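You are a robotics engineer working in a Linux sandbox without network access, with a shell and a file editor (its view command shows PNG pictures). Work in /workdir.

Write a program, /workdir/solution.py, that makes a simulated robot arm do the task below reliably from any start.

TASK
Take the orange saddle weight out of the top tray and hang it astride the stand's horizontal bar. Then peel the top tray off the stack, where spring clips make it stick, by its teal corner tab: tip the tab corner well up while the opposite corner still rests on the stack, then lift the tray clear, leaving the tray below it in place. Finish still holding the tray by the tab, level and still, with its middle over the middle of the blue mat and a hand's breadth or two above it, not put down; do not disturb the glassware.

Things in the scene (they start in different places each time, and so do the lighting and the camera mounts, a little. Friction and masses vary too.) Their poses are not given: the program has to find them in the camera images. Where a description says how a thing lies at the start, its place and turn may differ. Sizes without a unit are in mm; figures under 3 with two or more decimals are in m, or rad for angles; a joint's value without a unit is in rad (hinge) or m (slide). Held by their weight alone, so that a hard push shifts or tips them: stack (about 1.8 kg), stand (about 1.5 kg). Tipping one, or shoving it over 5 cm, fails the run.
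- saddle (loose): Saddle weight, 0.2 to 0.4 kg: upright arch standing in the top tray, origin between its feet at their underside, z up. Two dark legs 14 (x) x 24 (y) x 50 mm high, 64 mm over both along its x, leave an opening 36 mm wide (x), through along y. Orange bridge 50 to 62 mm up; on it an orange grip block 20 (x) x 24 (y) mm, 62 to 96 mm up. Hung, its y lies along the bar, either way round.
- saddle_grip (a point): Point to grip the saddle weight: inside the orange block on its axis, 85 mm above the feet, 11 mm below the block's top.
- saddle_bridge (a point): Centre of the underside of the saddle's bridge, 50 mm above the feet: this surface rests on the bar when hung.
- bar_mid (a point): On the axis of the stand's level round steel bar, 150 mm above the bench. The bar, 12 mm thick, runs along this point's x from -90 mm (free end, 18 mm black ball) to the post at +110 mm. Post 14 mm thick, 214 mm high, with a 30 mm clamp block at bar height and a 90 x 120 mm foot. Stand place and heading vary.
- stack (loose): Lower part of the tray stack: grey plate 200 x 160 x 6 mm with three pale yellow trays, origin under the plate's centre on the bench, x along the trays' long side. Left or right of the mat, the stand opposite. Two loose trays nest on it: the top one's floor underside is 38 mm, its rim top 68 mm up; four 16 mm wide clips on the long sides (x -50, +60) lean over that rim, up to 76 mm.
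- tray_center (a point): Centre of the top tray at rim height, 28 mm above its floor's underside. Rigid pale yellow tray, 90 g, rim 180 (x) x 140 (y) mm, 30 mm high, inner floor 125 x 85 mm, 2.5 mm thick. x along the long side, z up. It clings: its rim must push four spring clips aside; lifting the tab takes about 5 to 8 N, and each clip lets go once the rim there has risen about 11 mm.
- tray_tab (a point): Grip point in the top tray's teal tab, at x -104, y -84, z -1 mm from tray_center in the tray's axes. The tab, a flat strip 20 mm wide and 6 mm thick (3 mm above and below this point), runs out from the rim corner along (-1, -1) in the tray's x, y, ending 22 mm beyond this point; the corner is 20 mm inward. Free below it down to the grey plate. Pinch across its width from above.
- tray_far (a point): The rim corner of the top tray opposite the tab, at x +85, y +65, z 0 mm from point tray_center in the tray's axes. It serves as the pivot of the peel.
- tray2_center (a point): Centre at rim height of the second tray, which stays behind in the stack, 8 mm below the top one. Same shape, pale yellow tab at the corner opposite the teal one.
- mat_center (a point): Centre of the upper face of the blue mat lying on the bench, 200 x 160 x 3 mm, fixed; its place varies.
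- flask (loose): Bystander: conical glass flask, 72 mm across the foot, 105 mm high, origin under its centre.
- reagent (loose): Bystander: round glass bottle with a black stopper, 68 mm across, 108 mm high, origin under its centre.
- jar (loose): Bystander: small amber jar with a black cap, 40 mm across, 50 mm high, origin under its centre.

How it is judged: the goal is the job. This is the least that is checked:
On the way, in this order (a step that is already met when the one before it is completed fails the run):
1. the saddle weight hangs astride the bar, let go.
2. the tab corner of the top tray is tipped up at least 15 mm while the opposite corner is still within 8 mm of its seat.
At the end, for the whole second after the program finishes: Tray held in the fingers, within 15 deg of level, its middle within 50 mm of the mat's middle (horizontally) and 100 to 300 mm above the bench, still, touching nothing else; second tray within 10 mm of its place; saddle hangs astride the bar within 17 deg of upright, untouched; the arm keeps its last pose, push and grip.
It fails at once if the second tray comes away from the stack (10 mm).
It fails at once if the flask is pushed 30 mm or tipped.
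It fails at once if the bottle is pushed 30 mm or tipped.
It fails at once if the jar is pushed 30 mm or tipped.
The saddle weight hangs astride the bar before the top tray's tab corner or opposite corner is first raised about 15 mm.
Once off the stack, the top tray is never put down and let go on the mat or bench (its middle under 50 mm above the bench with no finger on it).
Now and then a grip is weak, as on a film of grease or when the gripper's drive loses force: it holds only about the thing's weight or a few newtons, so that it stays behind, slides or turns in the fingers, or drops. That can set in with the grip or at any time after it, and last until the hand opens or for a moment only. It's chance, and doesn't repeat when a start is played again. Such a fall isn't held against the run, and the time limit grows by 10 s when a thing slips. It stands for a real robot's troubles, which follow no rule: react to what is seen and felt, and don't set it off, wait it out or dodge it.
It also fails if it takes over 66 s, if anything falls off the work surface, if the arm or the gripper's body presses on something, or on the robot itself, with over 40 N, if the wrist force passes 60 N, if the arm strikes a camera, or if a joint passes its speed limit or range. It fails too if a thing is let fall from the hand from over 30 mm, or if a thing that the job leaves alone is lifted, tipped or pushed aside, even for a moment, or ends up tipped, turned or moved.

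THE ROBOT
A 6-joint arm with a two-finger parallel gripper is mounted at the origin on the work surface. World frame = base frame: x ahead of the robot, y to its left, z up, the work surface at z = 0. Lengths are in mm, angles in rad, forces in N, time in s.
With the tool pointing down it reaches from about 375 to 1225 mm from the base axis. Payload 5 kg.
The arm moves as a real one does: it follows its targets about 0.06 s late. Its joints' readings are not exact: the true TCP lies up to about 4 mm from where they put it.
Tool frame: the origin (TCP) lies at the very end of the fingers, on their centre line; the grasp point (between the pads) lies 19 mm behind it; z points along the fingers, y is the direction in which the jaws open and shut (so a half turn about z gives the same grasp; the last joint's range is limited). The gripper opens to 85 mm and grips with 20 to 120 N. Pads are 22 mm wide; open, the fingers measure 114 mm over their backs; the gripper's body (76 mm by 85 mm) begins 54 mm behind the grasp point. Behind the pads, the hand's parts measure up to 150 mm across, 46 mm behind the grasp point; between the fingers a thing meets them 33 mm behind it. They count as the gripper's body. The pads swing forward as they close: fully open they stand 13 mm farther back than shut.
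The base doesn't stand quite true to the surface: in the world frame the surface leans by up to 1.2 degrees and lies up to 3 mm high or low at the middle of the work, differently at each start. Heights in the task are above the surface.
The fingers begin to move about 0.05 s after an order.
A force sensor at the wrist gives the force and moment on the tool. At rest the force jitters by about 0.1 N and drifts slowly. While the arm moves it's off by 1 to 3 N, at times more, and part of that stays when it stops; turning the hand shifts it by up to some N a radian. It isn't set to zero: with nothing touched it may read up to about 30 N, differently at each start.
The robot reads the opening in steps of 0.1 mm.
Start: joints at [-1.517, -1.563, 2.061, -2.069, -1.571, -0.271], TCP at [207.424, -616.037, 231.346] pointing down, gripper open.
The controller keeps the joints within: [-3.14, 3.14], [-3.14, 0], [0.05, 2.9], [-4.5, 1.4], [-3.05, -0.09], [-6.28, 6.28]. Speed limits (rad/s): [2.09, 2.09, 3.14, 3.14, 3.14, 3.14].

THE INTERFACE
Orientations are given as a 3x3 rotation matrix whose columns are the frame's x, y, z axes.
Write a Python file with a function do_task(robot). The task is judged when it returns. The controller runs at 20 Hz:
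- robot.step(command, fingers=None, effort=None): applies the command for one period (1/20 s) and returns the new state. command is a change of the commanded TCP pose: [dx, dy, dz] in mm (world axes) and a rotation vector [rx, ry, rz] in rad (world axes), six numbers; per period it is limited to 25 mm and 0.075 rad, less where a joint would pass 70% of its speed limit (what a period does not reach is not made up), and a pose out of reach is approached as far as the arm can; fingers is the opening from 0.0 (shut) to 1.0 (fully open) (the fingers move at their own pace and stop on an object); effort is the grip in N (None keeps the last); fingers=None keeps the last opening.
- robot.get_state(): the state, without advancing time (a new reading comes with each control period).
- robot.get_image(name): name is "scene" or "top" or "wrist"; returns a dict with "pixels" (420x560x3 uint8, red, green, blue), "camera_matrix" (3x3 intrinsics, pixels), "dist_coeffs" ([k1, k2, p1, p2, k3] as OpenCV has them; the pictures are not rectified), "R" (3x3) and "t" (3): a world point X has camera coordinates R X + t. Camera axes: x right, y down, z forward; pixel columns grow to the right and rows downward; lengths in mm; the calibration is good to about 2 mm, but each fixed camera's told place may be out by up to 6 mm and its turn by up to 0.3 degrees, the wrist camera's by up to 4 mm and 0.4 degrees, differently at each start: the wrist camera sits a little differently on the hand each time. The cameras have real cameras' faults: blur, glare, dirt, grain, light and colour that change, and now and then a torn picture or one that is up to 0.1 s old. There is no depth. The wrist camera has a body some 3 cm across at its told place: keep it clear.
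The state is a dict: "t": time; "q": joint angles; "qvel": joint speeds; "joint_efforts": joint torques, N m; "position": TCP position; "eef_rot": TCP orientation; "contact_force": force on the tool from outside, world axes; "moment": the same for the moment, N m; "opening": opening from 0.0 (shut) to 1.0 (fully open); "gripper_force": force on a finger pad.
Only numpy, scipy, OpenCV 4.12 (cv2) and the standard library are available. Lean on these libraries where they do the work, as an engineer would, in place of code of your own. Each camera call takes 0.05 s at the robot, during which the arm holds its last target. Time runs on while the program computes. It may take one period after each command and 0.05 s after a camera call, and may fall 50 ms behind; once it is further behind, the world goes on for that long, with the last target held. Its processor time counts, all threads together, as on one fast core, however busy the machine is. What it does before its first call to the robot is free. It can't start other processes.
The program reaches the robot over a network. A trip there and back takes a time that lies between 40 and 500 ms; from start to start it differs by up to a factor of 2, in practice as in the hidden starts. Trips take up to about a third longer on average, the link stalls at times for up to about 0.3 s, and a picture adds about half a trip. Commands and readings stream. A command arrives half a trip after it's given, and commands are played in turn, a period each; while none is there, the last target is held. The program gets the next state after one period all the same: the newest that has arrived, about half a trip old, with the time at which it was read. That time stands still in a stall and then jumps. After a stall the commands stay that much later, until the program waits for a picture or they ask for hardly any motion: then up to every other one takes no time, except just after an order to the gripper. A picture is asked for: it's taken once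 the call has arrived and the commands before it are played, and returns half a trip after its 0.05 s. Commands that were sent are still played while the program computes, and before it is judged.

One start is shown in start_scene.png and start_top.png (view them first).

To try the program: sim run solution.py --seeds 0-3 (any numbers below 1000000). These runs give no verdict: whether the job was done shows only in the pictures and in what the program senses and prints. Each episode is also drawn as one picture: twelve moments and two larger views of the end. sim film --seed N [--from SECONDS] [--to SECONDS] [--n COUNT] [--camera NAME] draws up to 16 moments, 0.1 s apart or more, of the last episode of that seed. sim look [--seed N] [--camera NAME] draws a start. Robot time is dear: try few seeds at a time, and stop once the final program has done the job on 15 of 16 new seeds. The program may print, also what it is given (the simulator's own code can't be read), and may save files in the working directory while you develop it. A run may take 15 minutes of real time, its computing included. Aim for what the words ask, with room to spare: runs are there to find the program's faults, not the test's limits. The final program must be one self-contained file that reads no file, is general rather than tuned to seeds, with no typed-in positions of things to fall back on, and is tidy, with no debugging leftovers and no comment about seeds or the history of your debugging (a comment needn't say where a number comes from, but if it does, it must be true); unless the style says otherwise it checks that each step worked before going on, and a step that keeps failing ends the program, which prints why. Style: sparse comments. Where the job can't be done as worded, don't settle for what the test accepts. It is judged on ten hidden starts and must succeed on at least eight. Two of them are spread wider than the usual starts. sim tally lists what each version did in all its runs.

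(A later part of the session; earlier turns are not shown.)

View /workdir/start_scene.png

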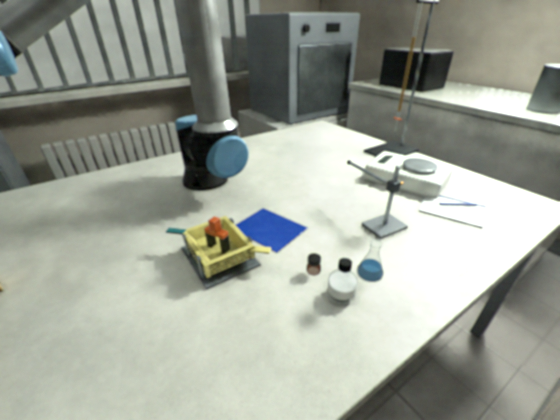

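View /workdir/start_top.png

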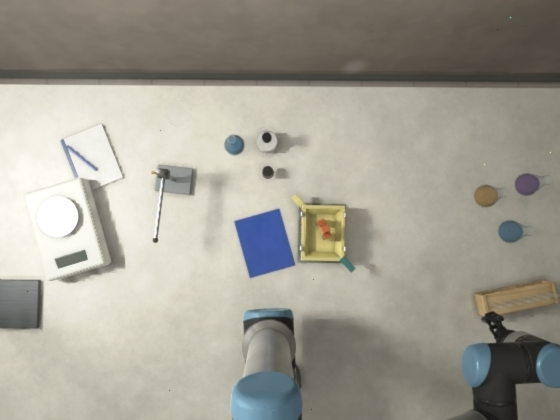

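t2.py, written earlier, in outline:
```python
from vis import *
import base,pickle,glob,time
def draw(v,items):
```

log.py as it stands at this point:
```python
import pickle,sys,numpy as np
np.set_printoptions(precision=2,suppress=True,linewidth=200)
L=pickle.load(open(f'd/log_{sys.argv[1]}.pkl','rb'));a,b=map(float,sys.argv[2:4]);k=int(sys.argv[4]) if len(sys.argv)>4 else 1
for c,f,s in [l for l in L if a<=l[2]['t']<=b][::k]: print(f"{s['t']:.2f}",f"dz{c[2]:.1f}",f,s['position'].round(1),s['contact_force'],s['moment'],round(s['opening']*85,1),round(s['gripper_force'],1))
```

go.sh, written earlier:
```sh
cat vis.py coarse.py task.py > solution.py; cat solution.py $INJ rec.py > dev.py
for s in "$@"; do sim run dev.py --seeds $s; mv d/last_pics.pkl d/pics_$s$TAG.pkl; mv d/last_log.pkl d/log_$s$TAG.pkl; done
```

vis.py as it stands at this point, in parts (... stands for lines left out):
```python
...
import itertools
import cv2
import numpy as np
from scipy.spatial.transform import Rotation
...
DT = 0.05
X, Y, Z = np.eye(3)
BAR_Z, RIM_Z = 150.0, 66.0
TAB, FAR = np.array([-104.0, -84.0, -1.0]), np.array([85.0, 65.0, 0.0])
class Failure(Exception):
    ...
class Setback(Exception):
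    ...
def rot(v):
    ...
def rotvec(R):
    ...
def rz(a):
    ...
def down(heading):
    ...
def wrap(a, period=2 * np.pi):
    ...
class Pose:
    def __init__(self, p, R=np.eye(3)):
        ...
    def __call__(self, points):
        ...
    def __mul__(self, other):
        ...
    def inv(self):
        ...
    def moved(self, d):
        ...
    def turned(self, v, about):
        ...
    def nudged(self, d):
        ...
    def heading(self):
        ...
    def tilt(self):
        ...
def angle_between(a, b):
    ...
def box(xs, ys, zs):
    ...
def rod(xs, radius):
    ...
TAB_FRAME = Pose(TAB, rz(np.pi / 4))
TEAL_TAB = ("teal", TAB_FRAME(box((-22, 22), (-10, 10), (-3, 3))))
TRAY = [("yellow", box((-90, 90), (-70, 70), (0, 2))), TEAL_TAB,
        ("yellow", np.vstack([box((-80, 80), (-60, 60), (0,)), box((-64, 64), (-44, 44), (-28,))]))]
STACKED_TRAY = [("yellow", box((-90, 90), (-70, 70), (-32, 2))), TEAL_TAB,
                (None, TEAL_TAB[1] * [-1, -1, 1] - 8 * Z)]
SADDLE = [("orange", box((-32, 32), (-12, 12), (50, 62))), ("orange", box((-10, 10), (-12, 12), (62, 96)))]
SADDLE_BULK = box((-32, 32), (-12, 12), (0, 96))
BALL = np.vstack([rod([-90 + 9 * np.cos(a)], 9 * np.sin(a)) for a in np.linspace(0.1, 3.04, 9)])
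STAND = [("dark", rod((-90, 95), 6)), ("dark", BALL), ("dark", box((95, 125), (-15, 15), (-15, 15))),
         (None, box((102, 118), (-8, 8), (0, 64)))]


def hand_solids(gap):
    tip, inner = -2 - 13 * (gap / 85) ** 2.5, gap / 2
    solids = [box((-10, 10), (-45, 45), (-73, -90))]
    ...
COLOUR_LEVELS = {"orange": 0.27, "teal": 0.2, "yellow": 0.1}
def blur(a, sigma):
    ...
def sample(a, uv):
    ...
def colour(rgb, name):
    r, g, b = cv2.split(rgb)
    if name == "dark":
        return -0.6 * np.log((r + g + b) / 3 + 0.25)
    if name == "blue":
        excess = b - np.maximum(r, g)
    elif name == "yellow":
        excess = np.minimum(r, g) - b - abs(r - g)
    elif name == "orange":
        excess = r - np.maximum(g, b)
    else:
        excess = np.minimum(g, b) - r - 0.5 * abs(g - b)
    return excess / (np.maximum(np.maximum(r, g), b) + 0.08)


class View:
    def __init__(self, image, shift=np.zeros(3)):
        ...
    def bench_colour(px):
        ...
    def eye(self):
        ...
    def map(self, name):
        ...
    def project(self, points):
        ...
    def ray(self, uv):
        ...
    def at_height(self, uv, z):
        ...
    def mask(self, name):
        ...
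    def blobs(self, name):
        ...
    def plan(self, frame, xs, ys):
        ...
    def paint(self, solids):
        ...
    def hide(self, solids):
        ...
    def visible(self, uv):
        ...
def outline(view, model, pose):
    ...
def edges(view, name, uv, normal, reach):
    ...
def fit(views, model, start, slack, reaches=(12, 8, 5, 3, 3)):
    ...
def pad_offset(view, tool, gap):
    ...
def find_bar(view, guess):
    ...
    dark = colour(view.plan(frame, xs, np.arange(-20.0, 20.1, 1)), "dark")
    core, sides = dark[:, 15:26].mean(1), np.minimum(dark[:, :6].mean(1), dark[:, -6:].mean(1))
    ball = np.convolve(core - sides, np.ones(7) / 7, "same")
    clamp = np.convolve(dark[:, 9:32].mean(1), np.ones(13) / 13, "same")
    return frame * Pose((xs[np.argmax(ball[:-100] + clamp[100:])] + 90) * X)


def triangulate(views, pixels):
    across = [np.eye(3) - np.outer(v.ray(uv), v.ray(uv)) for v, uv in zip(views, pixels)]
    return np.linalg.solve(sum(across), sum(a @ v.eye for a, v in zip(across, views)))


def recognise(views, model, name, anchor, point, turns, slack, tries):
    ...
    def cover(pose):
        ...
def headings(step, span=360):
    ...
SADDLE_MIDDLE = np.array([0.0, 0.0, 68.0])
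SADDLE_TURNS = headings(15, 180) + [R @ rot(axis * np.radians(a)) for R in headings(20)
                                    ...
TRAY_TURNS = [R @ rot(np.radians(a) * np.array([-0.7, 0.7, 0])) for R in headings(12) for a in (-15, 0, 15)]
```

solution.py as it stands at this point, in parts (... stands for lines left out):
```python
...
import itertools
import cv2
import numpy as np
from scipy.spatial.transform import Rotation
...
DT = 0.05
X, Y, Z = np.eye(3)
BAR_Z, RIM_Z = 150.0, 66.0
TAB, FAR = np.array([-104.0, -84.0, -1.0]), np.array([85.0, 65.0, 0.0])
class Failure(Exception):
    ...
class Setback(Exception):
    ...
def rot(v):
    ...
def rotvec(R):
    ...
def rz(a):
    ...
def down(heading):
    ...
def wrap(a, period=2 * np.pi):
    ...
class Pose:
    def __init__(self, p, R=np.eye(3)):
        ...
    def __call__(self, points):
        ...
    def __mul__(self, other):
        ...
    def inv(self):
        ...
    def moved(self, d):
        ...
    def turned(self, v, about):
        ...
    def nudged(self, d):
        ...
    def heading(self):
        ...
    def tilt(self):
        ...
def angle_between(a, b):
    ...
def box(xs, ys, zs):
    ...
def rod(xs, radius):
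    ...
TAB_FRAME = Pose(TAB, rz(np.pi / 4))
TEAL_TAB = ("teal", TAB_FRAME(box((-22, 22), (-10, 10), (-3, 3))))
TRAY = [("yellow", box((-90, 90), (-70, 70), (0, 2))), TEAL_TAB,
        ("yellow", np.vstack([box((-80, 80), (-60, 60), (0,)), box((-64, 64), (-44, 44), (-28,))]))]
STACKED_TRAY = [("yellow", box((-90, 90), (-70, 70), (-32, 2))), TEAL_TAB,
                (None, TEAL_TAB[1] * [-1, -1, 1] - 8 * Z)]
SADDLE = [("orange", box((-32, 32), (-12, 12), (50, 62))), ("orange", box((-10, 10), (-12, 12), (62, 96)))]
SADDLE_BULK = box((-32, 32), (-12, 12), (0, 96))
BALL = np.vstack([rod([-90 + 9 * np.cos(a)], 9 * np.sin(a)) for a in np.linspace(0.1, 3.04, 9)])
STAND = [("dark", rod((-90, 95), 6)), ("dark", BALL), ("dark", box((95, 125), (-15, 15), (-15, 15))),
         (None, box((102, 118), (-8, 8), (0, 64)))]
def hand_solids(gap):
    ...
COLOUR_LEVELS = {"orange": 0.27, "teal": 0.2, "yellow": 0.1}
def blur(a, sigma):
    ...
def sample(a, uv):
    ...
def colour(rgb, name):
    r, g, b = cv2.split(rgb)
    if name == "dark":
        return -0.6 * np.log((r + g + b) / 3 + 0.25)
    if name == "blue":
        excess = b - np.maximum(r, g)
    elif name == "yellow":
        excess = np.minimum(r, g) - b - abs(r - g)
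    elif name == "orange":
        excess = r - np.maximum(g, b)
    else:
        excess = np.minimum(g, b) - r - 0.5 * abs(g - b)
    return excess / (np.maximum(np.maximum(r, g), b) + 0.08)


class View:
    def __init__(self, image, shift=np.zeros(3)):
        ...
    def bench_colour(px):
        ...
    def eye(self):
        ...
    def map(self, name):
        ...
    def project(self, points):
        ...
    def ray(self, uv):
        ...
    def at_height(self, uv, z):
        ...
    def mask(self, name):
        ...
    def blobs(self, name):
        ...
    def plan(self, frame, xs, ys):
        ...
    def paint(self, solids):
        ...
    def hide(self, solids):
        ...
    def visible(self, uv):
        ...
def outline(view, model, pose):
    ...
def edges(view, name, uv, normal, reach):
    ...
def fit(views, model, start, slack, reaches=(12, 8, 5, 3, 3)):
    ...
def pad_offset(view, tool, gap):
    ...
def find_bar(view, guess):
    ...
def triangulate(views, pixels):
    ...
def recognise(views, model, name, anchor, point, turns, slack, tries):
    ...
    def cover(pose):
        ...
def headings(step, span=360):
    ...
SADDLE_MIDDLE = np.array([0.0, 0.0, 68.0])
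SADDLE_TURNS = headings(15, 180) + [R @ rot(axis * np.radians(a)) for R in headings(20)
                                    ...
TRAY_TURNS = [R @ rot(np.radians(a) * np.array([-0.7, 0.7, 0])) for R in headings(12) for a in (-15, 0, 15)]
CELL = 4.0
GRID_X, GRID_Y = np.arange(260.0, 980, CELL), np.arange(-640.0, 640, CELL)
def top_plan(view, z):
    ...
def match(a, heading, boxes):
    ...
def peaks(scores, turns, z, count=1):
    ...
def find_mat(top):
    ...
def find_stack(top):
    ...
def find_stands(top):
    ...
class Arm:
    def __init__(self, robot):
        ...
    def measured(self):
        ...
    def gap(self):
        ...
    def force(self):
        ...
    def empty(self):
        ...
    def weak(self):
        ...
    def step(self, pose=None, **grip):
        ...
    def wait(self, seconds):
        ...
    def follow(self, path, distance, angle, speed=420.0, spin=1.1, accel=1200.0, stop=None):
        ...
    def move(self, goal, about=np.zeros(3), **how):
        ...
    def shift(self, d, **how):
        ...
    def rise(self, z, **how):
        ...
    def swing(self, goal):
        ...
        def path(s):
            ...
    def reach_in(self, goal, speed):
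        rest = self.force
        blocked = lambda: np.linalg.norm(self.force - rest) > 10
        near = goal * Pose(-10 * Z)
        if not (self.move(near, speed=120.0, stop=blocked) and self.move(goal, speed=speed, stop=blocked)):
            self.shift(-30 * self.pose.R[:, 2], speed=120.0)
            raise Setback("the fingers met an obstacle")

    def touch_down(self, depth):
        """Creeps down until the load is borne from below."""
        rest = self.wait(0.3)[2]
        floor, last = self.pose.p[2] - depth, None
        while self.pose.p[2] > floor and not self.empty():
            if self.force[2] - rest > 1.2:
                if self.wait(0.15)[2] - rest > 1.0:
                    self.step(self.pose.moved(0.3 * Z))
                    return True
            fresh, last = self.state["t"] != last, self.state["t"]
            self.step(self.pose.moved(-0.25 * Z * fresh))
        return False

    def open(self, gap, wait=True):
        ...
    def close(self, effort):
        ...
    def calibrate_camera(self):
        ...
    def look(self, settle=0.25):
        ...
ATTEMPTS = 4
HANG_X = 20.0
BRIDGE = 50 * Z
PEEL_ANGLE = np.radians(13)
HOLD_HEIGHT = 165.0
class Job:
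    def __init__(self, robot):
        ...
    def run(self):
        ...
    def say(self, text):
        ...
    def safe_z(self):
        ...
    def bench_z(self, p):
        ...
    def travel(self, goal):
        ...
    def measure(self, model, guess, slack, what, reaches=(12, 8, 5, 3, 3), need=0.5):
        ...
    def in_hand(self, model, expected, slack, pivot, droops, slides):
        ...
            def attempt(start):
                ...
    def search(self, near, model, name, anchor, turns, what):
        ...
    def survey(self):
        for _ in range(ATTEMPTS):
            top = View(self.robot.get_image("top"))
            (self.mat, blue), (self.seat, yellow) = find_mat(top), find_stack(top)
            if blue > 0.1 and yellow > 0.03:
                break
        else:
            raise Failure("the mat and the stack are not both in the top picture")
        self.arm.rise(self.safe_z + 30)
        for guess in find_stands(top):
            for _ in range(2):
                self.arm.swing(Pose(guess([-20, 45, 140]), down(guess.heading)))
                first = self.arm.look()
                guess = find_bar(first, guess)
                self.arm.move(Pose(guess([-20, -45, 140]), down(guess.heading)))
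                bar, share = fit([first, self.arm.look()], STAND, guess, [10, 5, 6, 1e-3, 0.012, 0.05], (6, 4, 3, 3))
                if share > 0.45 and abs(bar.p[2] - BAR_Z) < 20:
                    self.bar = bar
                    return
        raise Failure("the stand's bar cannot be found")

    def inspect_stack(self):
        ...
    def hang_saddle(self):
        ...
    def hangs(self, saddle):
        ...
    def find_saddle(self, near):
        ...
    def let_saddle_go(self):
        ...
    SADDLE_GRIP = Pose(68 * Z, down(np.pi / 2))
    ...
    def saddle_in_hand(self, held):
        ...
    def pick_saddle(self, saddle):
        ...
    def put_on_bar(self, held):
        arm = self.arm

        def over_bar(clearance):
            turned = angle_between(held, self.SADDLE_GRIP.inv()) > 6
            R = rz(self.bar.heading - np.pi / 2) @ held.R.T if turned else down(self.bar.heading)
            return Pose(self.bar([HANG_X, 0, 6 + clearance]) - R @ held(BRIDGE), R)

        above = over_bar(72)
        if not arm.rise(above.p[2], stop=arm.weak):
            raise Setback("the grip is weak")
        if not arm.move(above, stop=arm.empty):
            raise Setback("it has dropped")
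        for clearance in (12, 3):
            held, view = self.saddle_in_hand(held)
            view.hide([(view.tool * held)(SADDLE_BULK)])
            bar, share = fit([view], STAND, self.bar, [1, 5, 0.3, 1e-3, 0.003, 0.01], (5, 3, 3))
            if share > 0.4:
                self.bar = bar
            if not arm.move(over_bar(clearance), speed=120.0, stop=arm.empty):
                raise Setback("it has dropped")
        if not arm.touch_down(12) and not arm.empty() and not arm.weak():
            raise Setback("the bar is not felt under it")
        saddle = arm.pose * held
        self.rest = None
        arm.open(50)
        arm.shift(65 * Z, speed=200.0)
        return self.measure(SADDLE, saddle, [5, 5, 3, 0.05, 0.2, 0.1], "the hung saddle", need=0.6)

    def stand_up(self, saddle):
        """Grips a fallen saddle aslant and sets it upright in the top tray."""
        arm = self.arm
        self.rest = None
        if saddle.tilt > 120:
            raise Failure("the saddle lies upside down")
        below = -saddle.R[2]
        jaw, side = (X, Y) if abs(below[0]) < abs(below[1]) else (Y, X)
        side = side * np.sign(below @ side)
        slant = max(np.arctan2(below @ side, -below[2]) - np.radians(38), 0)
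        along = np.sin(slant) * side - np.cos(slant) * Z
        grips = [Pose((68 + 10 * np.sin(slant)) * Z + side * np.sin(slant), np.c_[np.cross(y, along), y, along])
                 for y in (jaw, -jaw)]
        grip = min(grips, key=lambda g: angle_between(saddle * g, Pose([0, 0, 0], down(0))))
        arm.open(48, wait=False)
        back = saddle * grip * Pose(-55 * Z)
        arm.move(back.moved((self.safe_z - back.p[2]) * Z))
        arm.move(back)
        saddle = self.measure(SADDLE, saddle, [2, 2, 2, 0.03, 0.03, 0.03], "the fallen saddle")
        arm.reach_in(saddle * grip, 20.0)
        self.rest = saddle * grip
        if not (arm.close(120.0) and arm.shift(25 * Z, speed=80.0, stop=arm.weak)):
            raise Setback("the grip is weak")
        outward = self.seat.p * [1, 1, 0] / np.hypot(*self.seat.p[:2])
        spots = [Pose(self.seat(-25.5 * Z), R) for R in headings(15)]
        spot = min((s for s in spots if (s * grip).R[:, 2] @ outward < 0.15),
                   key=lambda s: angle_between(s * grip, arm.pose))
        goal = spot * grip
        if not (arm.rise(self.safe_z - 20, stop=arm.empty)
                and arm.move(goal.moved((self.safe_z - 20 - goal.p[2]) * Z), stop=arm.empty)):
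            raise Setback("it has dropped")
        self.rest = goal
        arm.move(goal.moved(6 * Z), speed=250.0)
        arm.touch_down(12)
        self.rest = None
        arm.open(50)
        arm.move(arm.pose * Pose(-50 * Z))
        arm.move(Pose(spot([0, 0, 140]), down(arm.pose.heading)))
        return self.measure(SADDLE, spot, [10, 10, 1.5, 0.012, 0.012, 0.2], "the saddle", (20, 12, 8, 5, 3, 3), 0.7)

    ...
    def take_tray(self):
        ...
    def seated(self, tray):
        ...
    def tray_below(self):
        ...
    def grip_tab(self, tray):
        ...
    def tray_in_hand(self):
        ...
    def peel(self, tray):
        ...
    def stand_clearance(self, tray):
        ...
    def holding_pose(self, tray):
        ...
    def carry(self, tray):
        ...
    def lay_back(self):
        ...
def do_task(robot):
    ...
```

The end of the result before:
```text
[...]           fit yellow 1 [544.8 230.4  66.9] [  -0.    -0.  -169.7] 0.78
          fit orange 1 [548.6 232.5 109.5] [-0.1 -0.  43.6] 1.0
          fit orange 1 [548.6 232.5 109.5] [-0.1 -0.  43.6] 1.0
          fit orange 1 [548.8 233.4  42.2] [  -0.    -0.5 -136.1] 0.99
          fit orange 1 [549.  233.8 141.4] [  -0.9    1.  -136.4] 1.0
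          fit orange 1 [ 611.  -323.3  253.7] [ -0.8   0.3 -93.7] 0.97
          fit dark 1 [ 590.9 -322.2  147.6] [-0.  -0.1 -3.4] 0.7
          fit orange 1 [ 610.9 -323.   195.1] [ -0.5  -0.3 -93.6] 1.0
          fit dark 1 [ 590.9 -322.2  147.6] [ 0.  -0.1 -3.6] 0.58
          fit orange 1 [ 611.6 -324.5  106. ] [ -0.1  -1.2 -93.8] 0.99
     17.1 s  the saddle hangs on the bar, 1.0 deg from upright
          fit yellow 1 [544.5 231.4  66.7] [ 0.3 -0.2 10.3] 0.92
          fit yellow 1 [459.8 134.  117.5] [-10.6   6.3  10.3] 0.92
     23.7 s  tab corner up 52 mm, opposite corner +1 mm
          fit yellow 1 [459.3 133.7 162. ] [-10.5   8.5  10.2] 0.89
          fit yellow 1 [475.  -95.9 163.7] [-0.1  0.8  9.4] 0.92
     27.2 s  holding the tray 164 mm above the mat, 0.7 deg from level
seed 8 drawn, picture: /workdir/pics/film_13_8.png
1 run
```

```bash
cd /workdir; cat > t3.py <<'E'
from solution import *
import pickle
from t2 import draw
np.set_printoptions(precision=2,suppress=True)
D=pickle.load(open('d/pics_31.pkl','rb'))
o=[]
for t,im,s in D[4:6]:
    v=View(im); o.append(draw(v,[(STAND,Pose([530.7,128.6,149.3],rz(np.radians(-6.3))))]))
o.append(draw(View(D[3][1]),[]))
cv2.imwrite('m.png',cv2.resize(np.hstack(o),None,fx=1.15,fy=1.15))
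E
python3 t3.py; python3 log.py 8 7.5 10.5; python3 log.py 8 13.5 16 2
```

View /workdir/m.png

```text
7.53 dz-1.2 None [531.8 208.9 194.6] [3.93 2.28 9.96] [-0.01  0.16 -0.03] 50.0 0.0
7.58 dz-1.2 None [532.4 209.8 193.3] [3.85 2.13 9.29] [ 0.    0.17 -0.04] 50.0 0.0
7.64 dz-1.2 None [533.2 210.8 192. ] [3.46 2.31 8.6 ] [ 0.02  0.16 -0.04] 50.0 0.0
7.68 dz-1.2 None [533.7 211.5 191. ] [3.54 1.52 8.89] [ 0.02  0.17 -0.04] 50.0 0.0
7.74 dz-1.2 None [534.4 212.5 189.6] [4.   1.85 9.38] [ 0.03  0.16 -0.04] 50.0 0.0
7.78 dz-1.2 None [534.9 213.2 188.6] [3.99 2.31 9.31] [ 0.05  0.16 -0.04] 50.0 0.0
7.83 dz-1.2 None [535.5 214.  187.4] [3.19 1.54 9.49] [ 0.04  0.16 -0.04] 50.0 0.0
7.88 dz-1.2 None [536.1 214.9 186.2] [3.69 1.41 8.7 ] [ 0.05  0.15 -0.04] 50.0 0.0
7.93 dz-1.2 None [536.7 215.8 185. ] [3.33 0.62 8.65] [ 0.06  0.16 -0.04] 50.0 0.0
7.99 dz-1.2 None [537.4 216.7 183.6] [3.61 1.18 9.17] [ 0.07  0.14 -0.05] 50.0 0.0
8.03 dz-1.2 None [537.9 217.5 182.6] [2.94 1.37 8.72] [ 0.07  0.15 -0.04] 50.0 0.0
8.08 dz-1.2 None [538.5 218.3 181.4] [3.05 0.83 8.89] [ 0.09  0.15 -0.04] 50.0 0.0
8.13 dz-1.2 None [539.1 219.2 180.2] [2.27 0.83 8.86] [ 0.09  0.14 -0.04] 50.0 0.0
8.18 dz-1.2 None [539.7 220.  179. ] [ 1.73 -0.    8.75] [ 0.09  0.14 -0.04] 50.0 0.0
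8.23 dz-1.2 None [540.3 220.9 177.8] [1.89 0.41 9.38] [ 0.09  0.12 -0.04] 50.0 0.0
8.28 dz-1.2 None [540.9 221.7 176.6] [2.77 0.67 8.78] [ 0.11  0.12 -0.05] 50.0 0.0
8.34 dz-1.2 None [541.6 222.7 175.2] [3.09 0.55 8.76] [ 0.11  0.11 -0.04] 50.0 0.0
8.38 dz-1.2 None [542.1 223.5 174.2] [2.12 0.45 8.38] [ 0.12  0.12 -0.04] 50.0 0.0
8.43 dz-1.2 None [542.7 224.3 173. ] [2.28 0.94 8.78] [ 0.12  0.1  -0.03] 50.0 0.0
8.49 dz-1.2 None [543.4 225.3 171.6] [2.03 0.94 8.13] [ 0.13  0.1  -0.03] 50.0 0.0
8.53 dz-1.2 None [543.9 226.  170.6] [1.36 0.73 8.7 ] [ 0.14  0.09 -0.03] 50.0 0.0
8.58 dz-1.2 None [544.5 226.9 169.4] [1.71 0.42 9.05] [ 0.13  0.08 -0.02] 50.0 0.0
8.63 dz-1.2 None [545.2 227.7 168.2] [1.45 0.75 9.65] [ 0.14  0.07 -0.03] 50.0 0.0
8.68 dz-1.1 None [545.8 228.6 167. ] [2.07 0.75 8.89] [ 0.15  0.07 -0.03] 50.0 0.0
8.73 dz-0.9 None [546.3 229.5 165.8] [1.41 1.07 8.65] [ 0.15  0.06 -0.02] 50.0 0.0
8.78 dz-0.8 None [546.9 230.3 164.7] [1.03 1.16 8.79] [ 0.16  0.05 -0.02] 50.0 0.0
8.84 dz-0.6 None [547.5 231.  163.6] [1.46 0.34 7.79] [ 0.17  0.05 -0.04] 50.0 0.0
8.88 dz-0.4 None [547.8 231.5 162.9] [1.96 0.51 8.53] [ 0.16  0.02 -0.02] 50.0 0.0
8.94 dz-0.3 None [548.1 232.  162.2] [1.46 0.3  8.4 ] [ 0.18  0.03 -0.01] 50.0 0.0
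8.99 dz-0.1 None [548.4 232.3 161.8] [1.4  0.25 8.72] [ 0.16  0.03 -0.03] 50.0 0.0
9.03 dz0.0 None [548.5 232.5 161.6] [1.39 0.3  8.46] [ 0.17  0.02 -0.02] 50.0 0.0
9.09 dz0.0 None [548.5 232.6 161.4] [0.97 0.06 9.07] [ 0.16  0.03 -0.03] 50.0 0.0
9.13 dz0.0 None [548.5 232.6 161.4] [ 1.28 -0.02  8.68] [ 0.15  0.03 -0.02] 50.0 0.0
9.19 dz0.0 None [548.6 232.6 161.4] [1.12 0.2  8.49] [ 0.15  0.02 -0.02] 50.0 0.0
9.23 dz0.0 None [548.6 232.6 161.5] [0.93 0.2  8.76] [ 0.15  0.03 -0.01] 50.0 0.0
9.41 dz-1.0 None [548.6 232.6 161.5] [1.03 0.22 8.82] [ 0.16  0.04 -0.01] 50.0 0.0
9.45 dz-2.9 None [548.6 232.6 161.4] [0.9  0.07 9.24] [ 0.16  0.04 -0.02] 50.0 0.0
9.50 dz-4.9 None [548.7 232.6 160.5] [ 0.62  0.73 10.09] [ 0.15  0.01 -0.02] 50.0 0.0
9.55 dz-5.9 None [548.8 232.7 158. ] [ 0.31  0.63 10.27] [ 0.16  0.02 -0.02] 50.0 0.0
9.60 dz-5.9 None [548.9 232.9 153.4] [ 1.15  0.61 10.16] [ 0.15  0.02 -0.02] 50.0 0.0
9.65 dz-5.9 None [548.6 233.  148.4] [ 0.03 -0.34  6.25] [ 0.12  0.12 -0.02] 50.0 0.0
9.71 dz-5.9 None [548.7 233.2 143.3] [ 0.58 -0.04 10.24] [ 0.15  0.02 -0.01] 50.0 0.0
9.76 dz-4.9 None [548.8 233.4 137.8] [1.38 0.54 9.48] [ 0.16  0.03 -0.02] 50.0 0.0
9.80 dz-2.9 None [548.7 233.5 132.8] [1.32 0.12 9.3 ] [ 0.18  0.02 -0.02] 50.0 0.0
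9.85 dz-1.0 None [548.6 233.7 127.3] [1.24 0.38 8.21] [ 0.19  0.02 -0.02] 50.0 0.0
9.90 dz-0.7 None [548.4 233.8 123. ] [1.27 0.12 8.13] [ 0.2   0.03 -0.01] 50.0 0.0
9.95 dz-2.0 None [548.3 233.9 120.6] [1.12 0.34 8.36] [ 0.17  0.04 -0.02] 50.0 0.0
10.01 dz-2.4 None [548.4 233.9 119.5] [0.83 0.43 8.98] [ 0.16  0.05 -0.02] 50.0 0.0
10.05 dz-2.4 None [548.6 233.9 118.6] [1.04 0.34 9.15] [ 0.16  0.02 -0.01] 50.0 0.0
10.11 dz-2.0 None [548.7 233.9 116.3] [0.59 0.58 9.06] [ 0.18  0.03 -0.01] 50.0 0.0
10.15 dz-0.7 None [548.7 233.9 114.4] [0.97 0.26 8.82] [ 0.16  0.04 -0.01] 50.0 0.0
10.20 dz0.0 None [548.6 233.8 112.1] [1.17 0.22 8.57] [ 0.18  0.03 -0.02] 50.0 0.0
10.25 dz0.0 None [548.5 233.8 110.6] [1.28 0.39 8.45] [ 0.18  0.03 -0.02] 50.0 0.0
10.30 dz0.0 0.0 [548.5 233.8 110.1] [0.98 0.27 8.65] [ 0.17  0.04 -0.01] 50.0 0.0
10.36 dz0.0 None [548.6 233.8 110.1] [1.06 0.29 8.81] [ 0.18  0.03 -0.01] 50.0 0.0
10.41 dz0.0 None [548.6 233.8 110.1] [1.05 0.31 8.73] [ 0.16  0.03 -0.01] 46.4 0.0
10.45 dz0.0 None [548.6 233.8 110.2] [0.96 0.27 8.8 ] [ 0.17  0.03 -0.02] 40.5 0.0
10.50 dz0.0 None [548.6 233.9 110.2] [1.06 0.33 8.74] [ 0.17  0.03 -0.02] 33.1 0.0
13.50 dz0.0 None [ 600.4 -228.   243.9] [ 3.15 -0.21  4.95] [ 0.12  0.12 -0.04] 18.2 97.8
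13.60 dz0.0 None [ 604.9 -267.7  243.9] [ 3.25 -1.69  5.16] [-0.31  0.08 -0.04] 18.2 97.8
13.70 dz0.0 None [ 608.2 -298.2  243.9] [ 2.93 -1.68  4.94] [-0.36  0.09 -0.04] 18.2 97.8
13.80 dz0.0 None [ 610.3 -316.8  243.9] [ 3.63 -1.29  5.59] [-0.35  0.1  -0.04] 18.2 97.8
13.90 dz0.0 None [ 611.  -323.6  243.8] [ 3.06 -0.49  5.32] [-0.17  0.09 -0.05] 18.2 97.8
14.00 dz0.0 None [ 611.1 -323.7  243.8] [2.83 0.93 5.39] [ 0.11  0.12 -0.04] 18.2 97.8
14.22 dz-2.9 None [ 611.1 -323.5  243.8] [2.91 0.68 5.92] [ 0.11  0.12 -0.04] 18.2 97.8
14.32 dz-5.9 None [ 611.3 -323.6  240.5] [3.28 0.98 7.55] [ 0.1   0.11 -0.05] 18.2 97.8
14.43 dz-5.9 None [ 611.3 -323.6  230.4] [3.18 0.24 5.73] [ 0.11  0.13 -0.04] 18.2 97.8
14.53 dz-5.9 None [ 611.1 -323.4  218.3] [3.19 1.17 5.47] [ 0.11  0.14 -0.04] 18.2 97.8
14.62 dz-5.9 None [ 611.1 -323.4  206.6] [2.93 0.61 5.16] [ 0.11  0.12 -0.05] 18.2 97.8
14.72 dz-2.9 None [ 611.  -323.4  194.9] [3.08 0.88 4.4 ] [ 0.11  0.13 -0.04] 18.2 97.8
14.75 dz0.0 None [ 611.  -323.4  192.3] [3.01 0.86 4.31] [ 0.09  0.11 -0.03] 18.2 97.8
14.93 dz0.0 None [ 610.9 -323.3  185. ] [2.77 0.75 5.09] [ 0.1   0.12 -0.04] 18.2 97.8
15.18 dz-1.1 None [ 611.  -323.4  185.4] [2.9  0.72 5.32] [ 0.1   0.13 -0.04] 18.2 97.8
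15.28 dz-3.3 None [ 611.2 -323.5  184.3] [3.12 1.25 7.05] [ 0.11  0.12 -0.04] 18.2 97.8
15.38 dz0.0 None [ 610.9 -323.5  178.1] [2.72 1.11 3.73] [ 0.12  0.17 -0.04] 18.2 97.8
15.47 dz0.0 None [ 611.1 -323.6  176.9] [ 1.69  1.83 12.9 ] [ 0.44  0.46 -0.04] 18.2 99.2
15.57 dz0.0 None [ 611.1 -323.6  176.9] [ 2.04  1.44 10.82] [ 0.33  0.37 -0.05] 18.2 98.9
15.68 dz-0.2 None [ 611.1 -323.6  177. ] [ 2.1   1.45 10.49] [ 0.3   0.33 -0.04] 18.2 98.9
15.78 dz-0.2 None [ 611.1 -323.7  176.9] [ 0.99  2.25 14.93] [ 0.57  0.69 -0.05] 18.2 98.9
15.88 dz0.0 None [ 611.3 -323.8  176.7] [ 0.07  2.88 19.29] [ 0.8   0.94 -0.04] 18.2 99.5
15.97 dz0.3 None [ 611.3 -323.8  176.8] [ 0.12  2.96 18.43] [ 0.78  0.9  -0.04] 18.2 99.5
```

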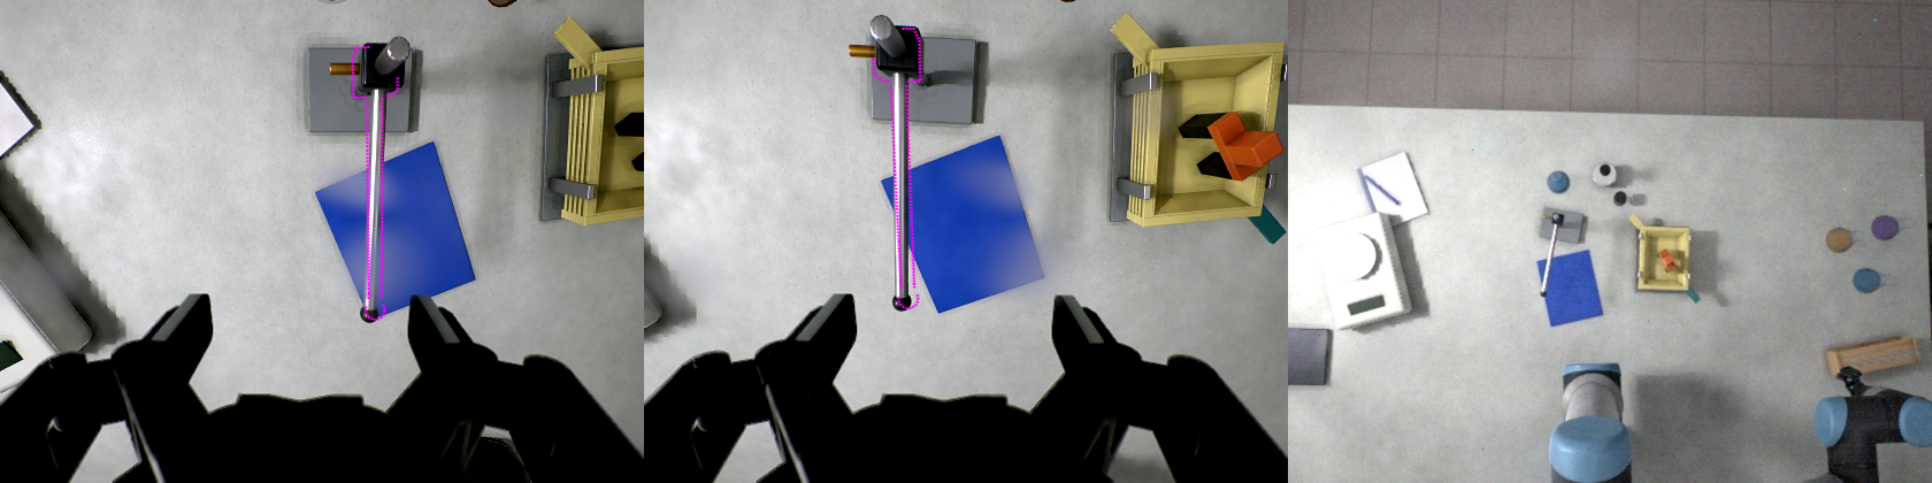

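```bash
cd /workdir; cat > t4.py <<'E'
import solution as S
from solution import *
import pickle
from t2 import draw
np.set_printoptions(precision=1,suppress=True)
truth={1:151.7-.5,2:148.5-1.8,3:149.6-3.2,4:153.6+.9,5:157.8-1.4,6:153.7-1.2,7:159.5-2.8,8:151.2,31:0}
def load(sd):
    D=pickle.load(open(f'd/pics_{sd}.pkl','rb'))
    T=lambda k:Pose(D[k][2]['position'],D[k][2]['eef_rot'])
    ks=(3,4) if sd<8 else (4,5)
    off,_=pad_offset(View(D[0][1]),T(0),85)
    V=[]
    for k in ks:
        v=View(D[k][1],-T(k).R@off);v.hide([T(k)(x) for x in hand_solids(85)]);V.append(v)
    return V,find_stands(View(D[1 if sd<8 else 3][1]))[0]
data={sd:load(sd) for sd in truth}
if __name__=='__main__':
  o=[]
  for sd,(V,g) in data.items():
    g=find_bar(V[0],g);bar,sh=fit(V,STAND,g,[10,5,6,1e-3,.012,.05],(6,4,3,3))
    print(sd,bar.p,round(sh,2),round(bar.p[2]-truth[sd],1))
    if sd in(3,4,7,8,31):
      for v in V:
        u=int(v.project(bar.p)[0]);v.rgb*=.9
        c=cv2.resize(np.clip(v.rgb[:310,u-30:u+30,::-1]*190,0,255).astype('uint8'),None,fx=3.2,fy=3.2,interpolation=cv2.INTER_CUBIC)
        for n,pts,_ in outline(v,STAND,bar):
            for q in v.project(bar(pts)): cv2.circle(c,tuple((((q-[u-30,0]+.5)*3.2-.5)*16).astype(int)),12,(255,0,255),-1,cv2.LINE_AA,4)
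        o.append(c)
  cv2.imwrite('m.png',np.hstack(o))
E
python3 - <<'E'
s=open('vis.py').read()
s=s.replace("return -0.6 * np.log((r + g + b) / 3 + 0.25)","return -0.6 * np.log((r + g + b) / 3 + 0.25) - 2 * np.maximum(b - np.maximum(r, g) - 0.08, 0)")
open('vis.py','w').write(s)
E
cat vis.py coarse.py task.py > solution.py; python3 t4.py
```

View /workdir/m.png

```text
1 [600.5 335.7 151.5] 0.87 0.3
2 [ 599.5 -332.   148.7] 0.81 2.0
3 [431.9 212.8 149.6] 0.88 3.2
4 [ 494.4 -286.   154.7] 0.71 0.2
5 [623.7 314.7 157.7] 0.86 1.3
6 [ 666.2 -215.   153.8] 0.84 1.3
7 [500.  316.5 159.2] 0.87 2.5
8 [ 593.6 -322.2  151.2] 0.69 0.0
31 [529.6 133.6 155. ] 0.83 155.0
```

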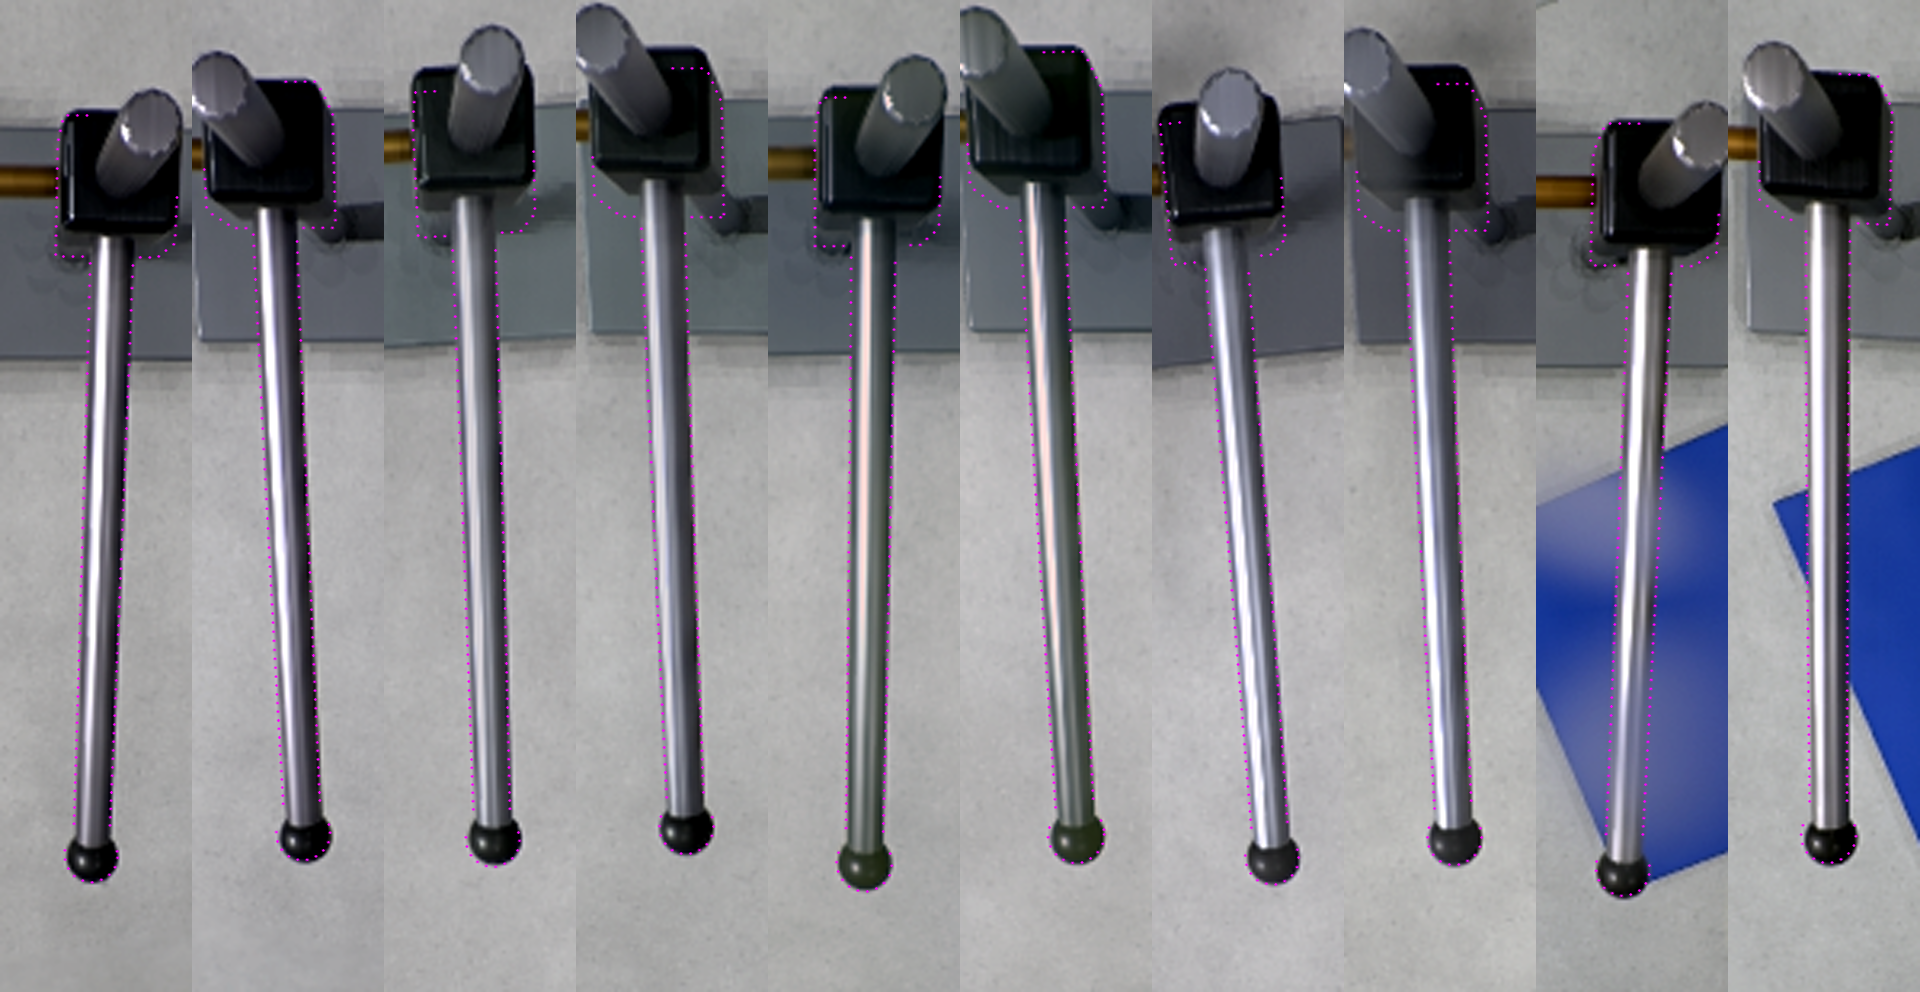

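```bash
cd /workdir; cat > t5.py <<'E'
from t4 import *
def run(model,label):
  r=[];ss=[];sp=[]
  for sd,(V,g) in data.items():
    g=find_bar(V[0],g);fs=[]
    for dz in(-8,-4,0,4,8):
        e=g.p-V[0].eye
        fs.append(fit(V,model,g.moved(e/e[2]*dz),[10,5,6,1e-3,.012,.05],(4,3,3,2)))
    b,sh=max(fs,key=lambda f:f[1]);r.append(b.p[2]-truth[sd]);ss.append(sh);sp.append(np.ptp([f[0].p[2] for f in fs]))
  print(label,np.array(r[:-1]),np.std(r[:-1]).round(2),np.array(ss)*100,np.array(sp))
for x0,x1,y,z in[(95,125,15,15),(97,127,15,12),(98,126,14,14),(96,126,15,10)]:
    run([STAND[0],STAND[1],('dark',box((x0,x1),(-y,y),(-z,z))),STAND[3]],(x0,x1,y,z))
run([STAND[0],STAND[1],(None,STAND[2][1]),STAND[3]],'noclamp')
run([('dark',rod((-90,95),5.7)),STAND[1],STAND[2],STAND[3]],'5.7')
E
python3 t5.py
```

```text
(95, 125, 15, 15) [0.4 2.1 3.  1.5 1.3 1.  2.7 1.6] 0.83 [87.4 85.7 89.1 82.  86.6 86.4 88.4 76.4 85.8] [ 0.2  1.2  0.2  9.8  0.6  0.4 11.7  1.7  4.9]
(97, 127, 15, 12) [0.4 1.9 2.9 2.5 1.4 1.2 2.7 1.5] 0.78 [90.2 85.3 88.1 84.  91.2 89.4 88.1 77.6 87. ] [ 0.7  1.5  0.2 12.2  1.2  0.2 14.5  2.2  4.8]
(98, 126, 14, 14) [0.7 2.3 2.8 2.6 1.4 1.4 2.7 1.8] 0.69 [91.3 85.9 90.1 85.3 90.9 91.2 88.  76.9 90.1] [ 0.2  0.5  0.3 14.2  1.   0.1 15.2  6.9  2. ]
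(96, 126, 15, 10) [0.5 2.6 3.1 1.6 1.7 1.2 2.8 2.1] 0.82 [89.5 84.6 90.  81.3 90.9 87.8 88.6 77.3 87. ] [ 0.2  1.5  0.2  9.8  1.4  0.3 14.3  2.5  5. ]
noclamp [0.2 1.4 3.1 1.9 0.8 0.8 2.6 0.4] 0.97 [93.9 91.6 92.5 89.3 93.9 93.9 92.5 76.9 91.2] [ 0.2  1.2  0.2 16.   0.4  0.2 15.6  0.5 12.8]
5.7 [ 0.7  2.5  3.4  0.6  1.3  2.2  2.9 -0.5] 1.25 [87.2 86.3 88.9 78.4 87.  87.7 88.4 65.7 86.2] [0.1 2.9 0.3 6.7 0.6 1.3 6.4 2.1 3. ]
```

```bash
cd /workdir; python3 - <<'E'
s=open('vis.py').read()
s=s.replace("box((95, 125), (-15, 15), (-15, 15))","box((97, 126), (-14, 14), (-14, 14))")
s=s.replace('''def triangulate''','''def fit_bar(views, guess):
    sight = guess.p - views[0].eye
    return max((fit(views, STAND, guess.moved(dz * sight / sight[2]), [10, 5, 6, 1e-3, 0.012, 0.05], (4, 3, 3, 2))
                for dz in range(-12, 13, 4)), key=lambda f: f[1])


def triangulate''')
s=s.replace('''    if name == "dark":
''','''    if name == "dark":
        # The mat is made to count as bright, so that the bar stands out over it too.
''')
open('vis.py','w').write(s)
s=open('task.py').read()
s=s.replace("fit([first, self.arm.look()], STAND, guess, [10, 5, 6, 1e-3, 0.012, 0.05], (6, 4, 3, 3))","fit_bar([first, self.arm.look()], guess)")
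a=s.index('    def touch_down');b=s.index('    def open(')
s=s[:a]+'''    def touch_down(self, expected):
        """Creeps down until the load is borne from below, which should be `expected` mm lower."""
        rest = self.wait(0.15)[2]
        level, last = self.pose.p[2] - expected, None
        while self.pose.p[2] > level - 9 and not self.empty():
            if self.force[2] - rest > 1.5 and self.wait(0.15)[2] - rest > 1.7:
                self.step(self.pose.moved(0.3 * Z))
                return True
            fresh, last = self.state["t"] != last, self.state["t"]
            stride = 0.8 if self.pose.p[2] > level + 4.5 else 0.25
            self.step(self.pose.moved(-stride * fresh * Z))
        return False

'''+s[b:]
s=s.replace("for clearance in (12, 3):","for _ in range(2):").replace("over_bar(clearance), speed=120.0","over_bar(11), speed=150.0").replace("if not arm.touch_down(12) and","if not arm.touch_down(11) and")
s=s.replace('''goal.moved(6 * Z), speed=250.0)
        arm.touch_down(12)''','''goal.moved(11 * Z), speed=250.0)
        arm.touch_down(11)''')
open('task.py','w').write(s)
E
cat > inj.py <<'E'

VERB = False
class WRAP:
    def __init__(s, r): s.r = r; s.n = 0; s.k = 0; s.on = None; s.done = False
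    def get_state(s): return s.r.get_state()
    def get_image(s, n): return s.r.get_image(n)
    def step(s, c, fingers=None, effort=None):
        grip, delay, gap, steps = FAULT
        if fingers == 0: s.n += 1; s.k = 0
        if fingers and s.on is not None: s.on = None
        s.k += 1
        if s.n == grip and s.k == delay and not s.done:
            s.done = True; s.on = 0; fingers = gap / 85; effort = 20; print('INJECT', s.r.get_state()['t'], s.r.get_state()['position'])
        elif s.on is not None:
            s.on += 1
            if s.on == steps: fingers = 0.0; effort = 120; s.on = None
        return s.r.step(c, fingers=fingers, effort=effort)
E
cat > fault.sh <<'E'
(cat inj.py; echo "FAULT = ($2)") > inj2.py; INJ=inj2.py TAG=f bash go.sh $1
E
bash go.sh 31 | grep -v "fit "; bash fault.sh 2 "1,52,26,8"; bash fault.sh 6 "2,112,26,8"
```

```text
seed 31: ran (35.63 s, 0.68 s of it while the program computed)
  peaks (forces smoothed over 0.04 s; joint_speed as a share of its limit): {'wrist_N': 12.94, 'joint_speed': 0.54}
  printed:
     12.3 s  saddle: the grip is weak
     23.8 s  the saddle hangs on the bar, 2.7 deg from upright
     30.2 s  tab corner up 50 mm, opposite corner +3 mm
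     34.3 s  holding the tray 261 mm above the mat, 0.8 deg from level
seed 31 drawn, picture: /workdir/pics/film_14_31.png
1 run
seed 2: ran (61.25 s, 0.94 s of it while the program computed)
  peaks (forces smoothed over 0.04 s; joint_speed as a share of its limit): {'wrist_N': 6.59, 'joint_speed': 0.65}
  printed:
    INJECT 11.7333 [600.36958952 -80.25026976 245.51066944]
     12.5 s  saddle: it has dropped
     21.6 s  saddle: it has dropped
     49.9 s  the saddle hangs on the bar, 1.7 deg from upright
     56.4 s  tab corner up 52 mm, opposite corner +1 mm
     59.9 s  holding the tray 163 mm above the mat, 0.8 deg from level
seed 2 drawn, picture: /workdir/pics/film_15_2.png
1 run
seed 6: ran (41.16 s, 1.26 s of it while the program computed)
  peaks (forces smoothed over 0.04 s; joint_speed as a share of its limit): {'wrist_N': 5.37, 'joint_speed': 0.41}
  printed:
     17.8 s  the saddle hangs on the bar, 0.8 deg from upright
     24.1 s  tab corner up 53 mm, opposite corner -1 mm
    INJECT 27.325 [ 465.60815874 -153.68857918  151.33587707]
     28.5 s  tray: the thing in the fingers cannot be made out
     39.8 s  holding the tray 261 mm above the mat, 0.3 deg from level
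seed 6 drawn, picture: /workdir/pics/film_16_6.png
1 run
```

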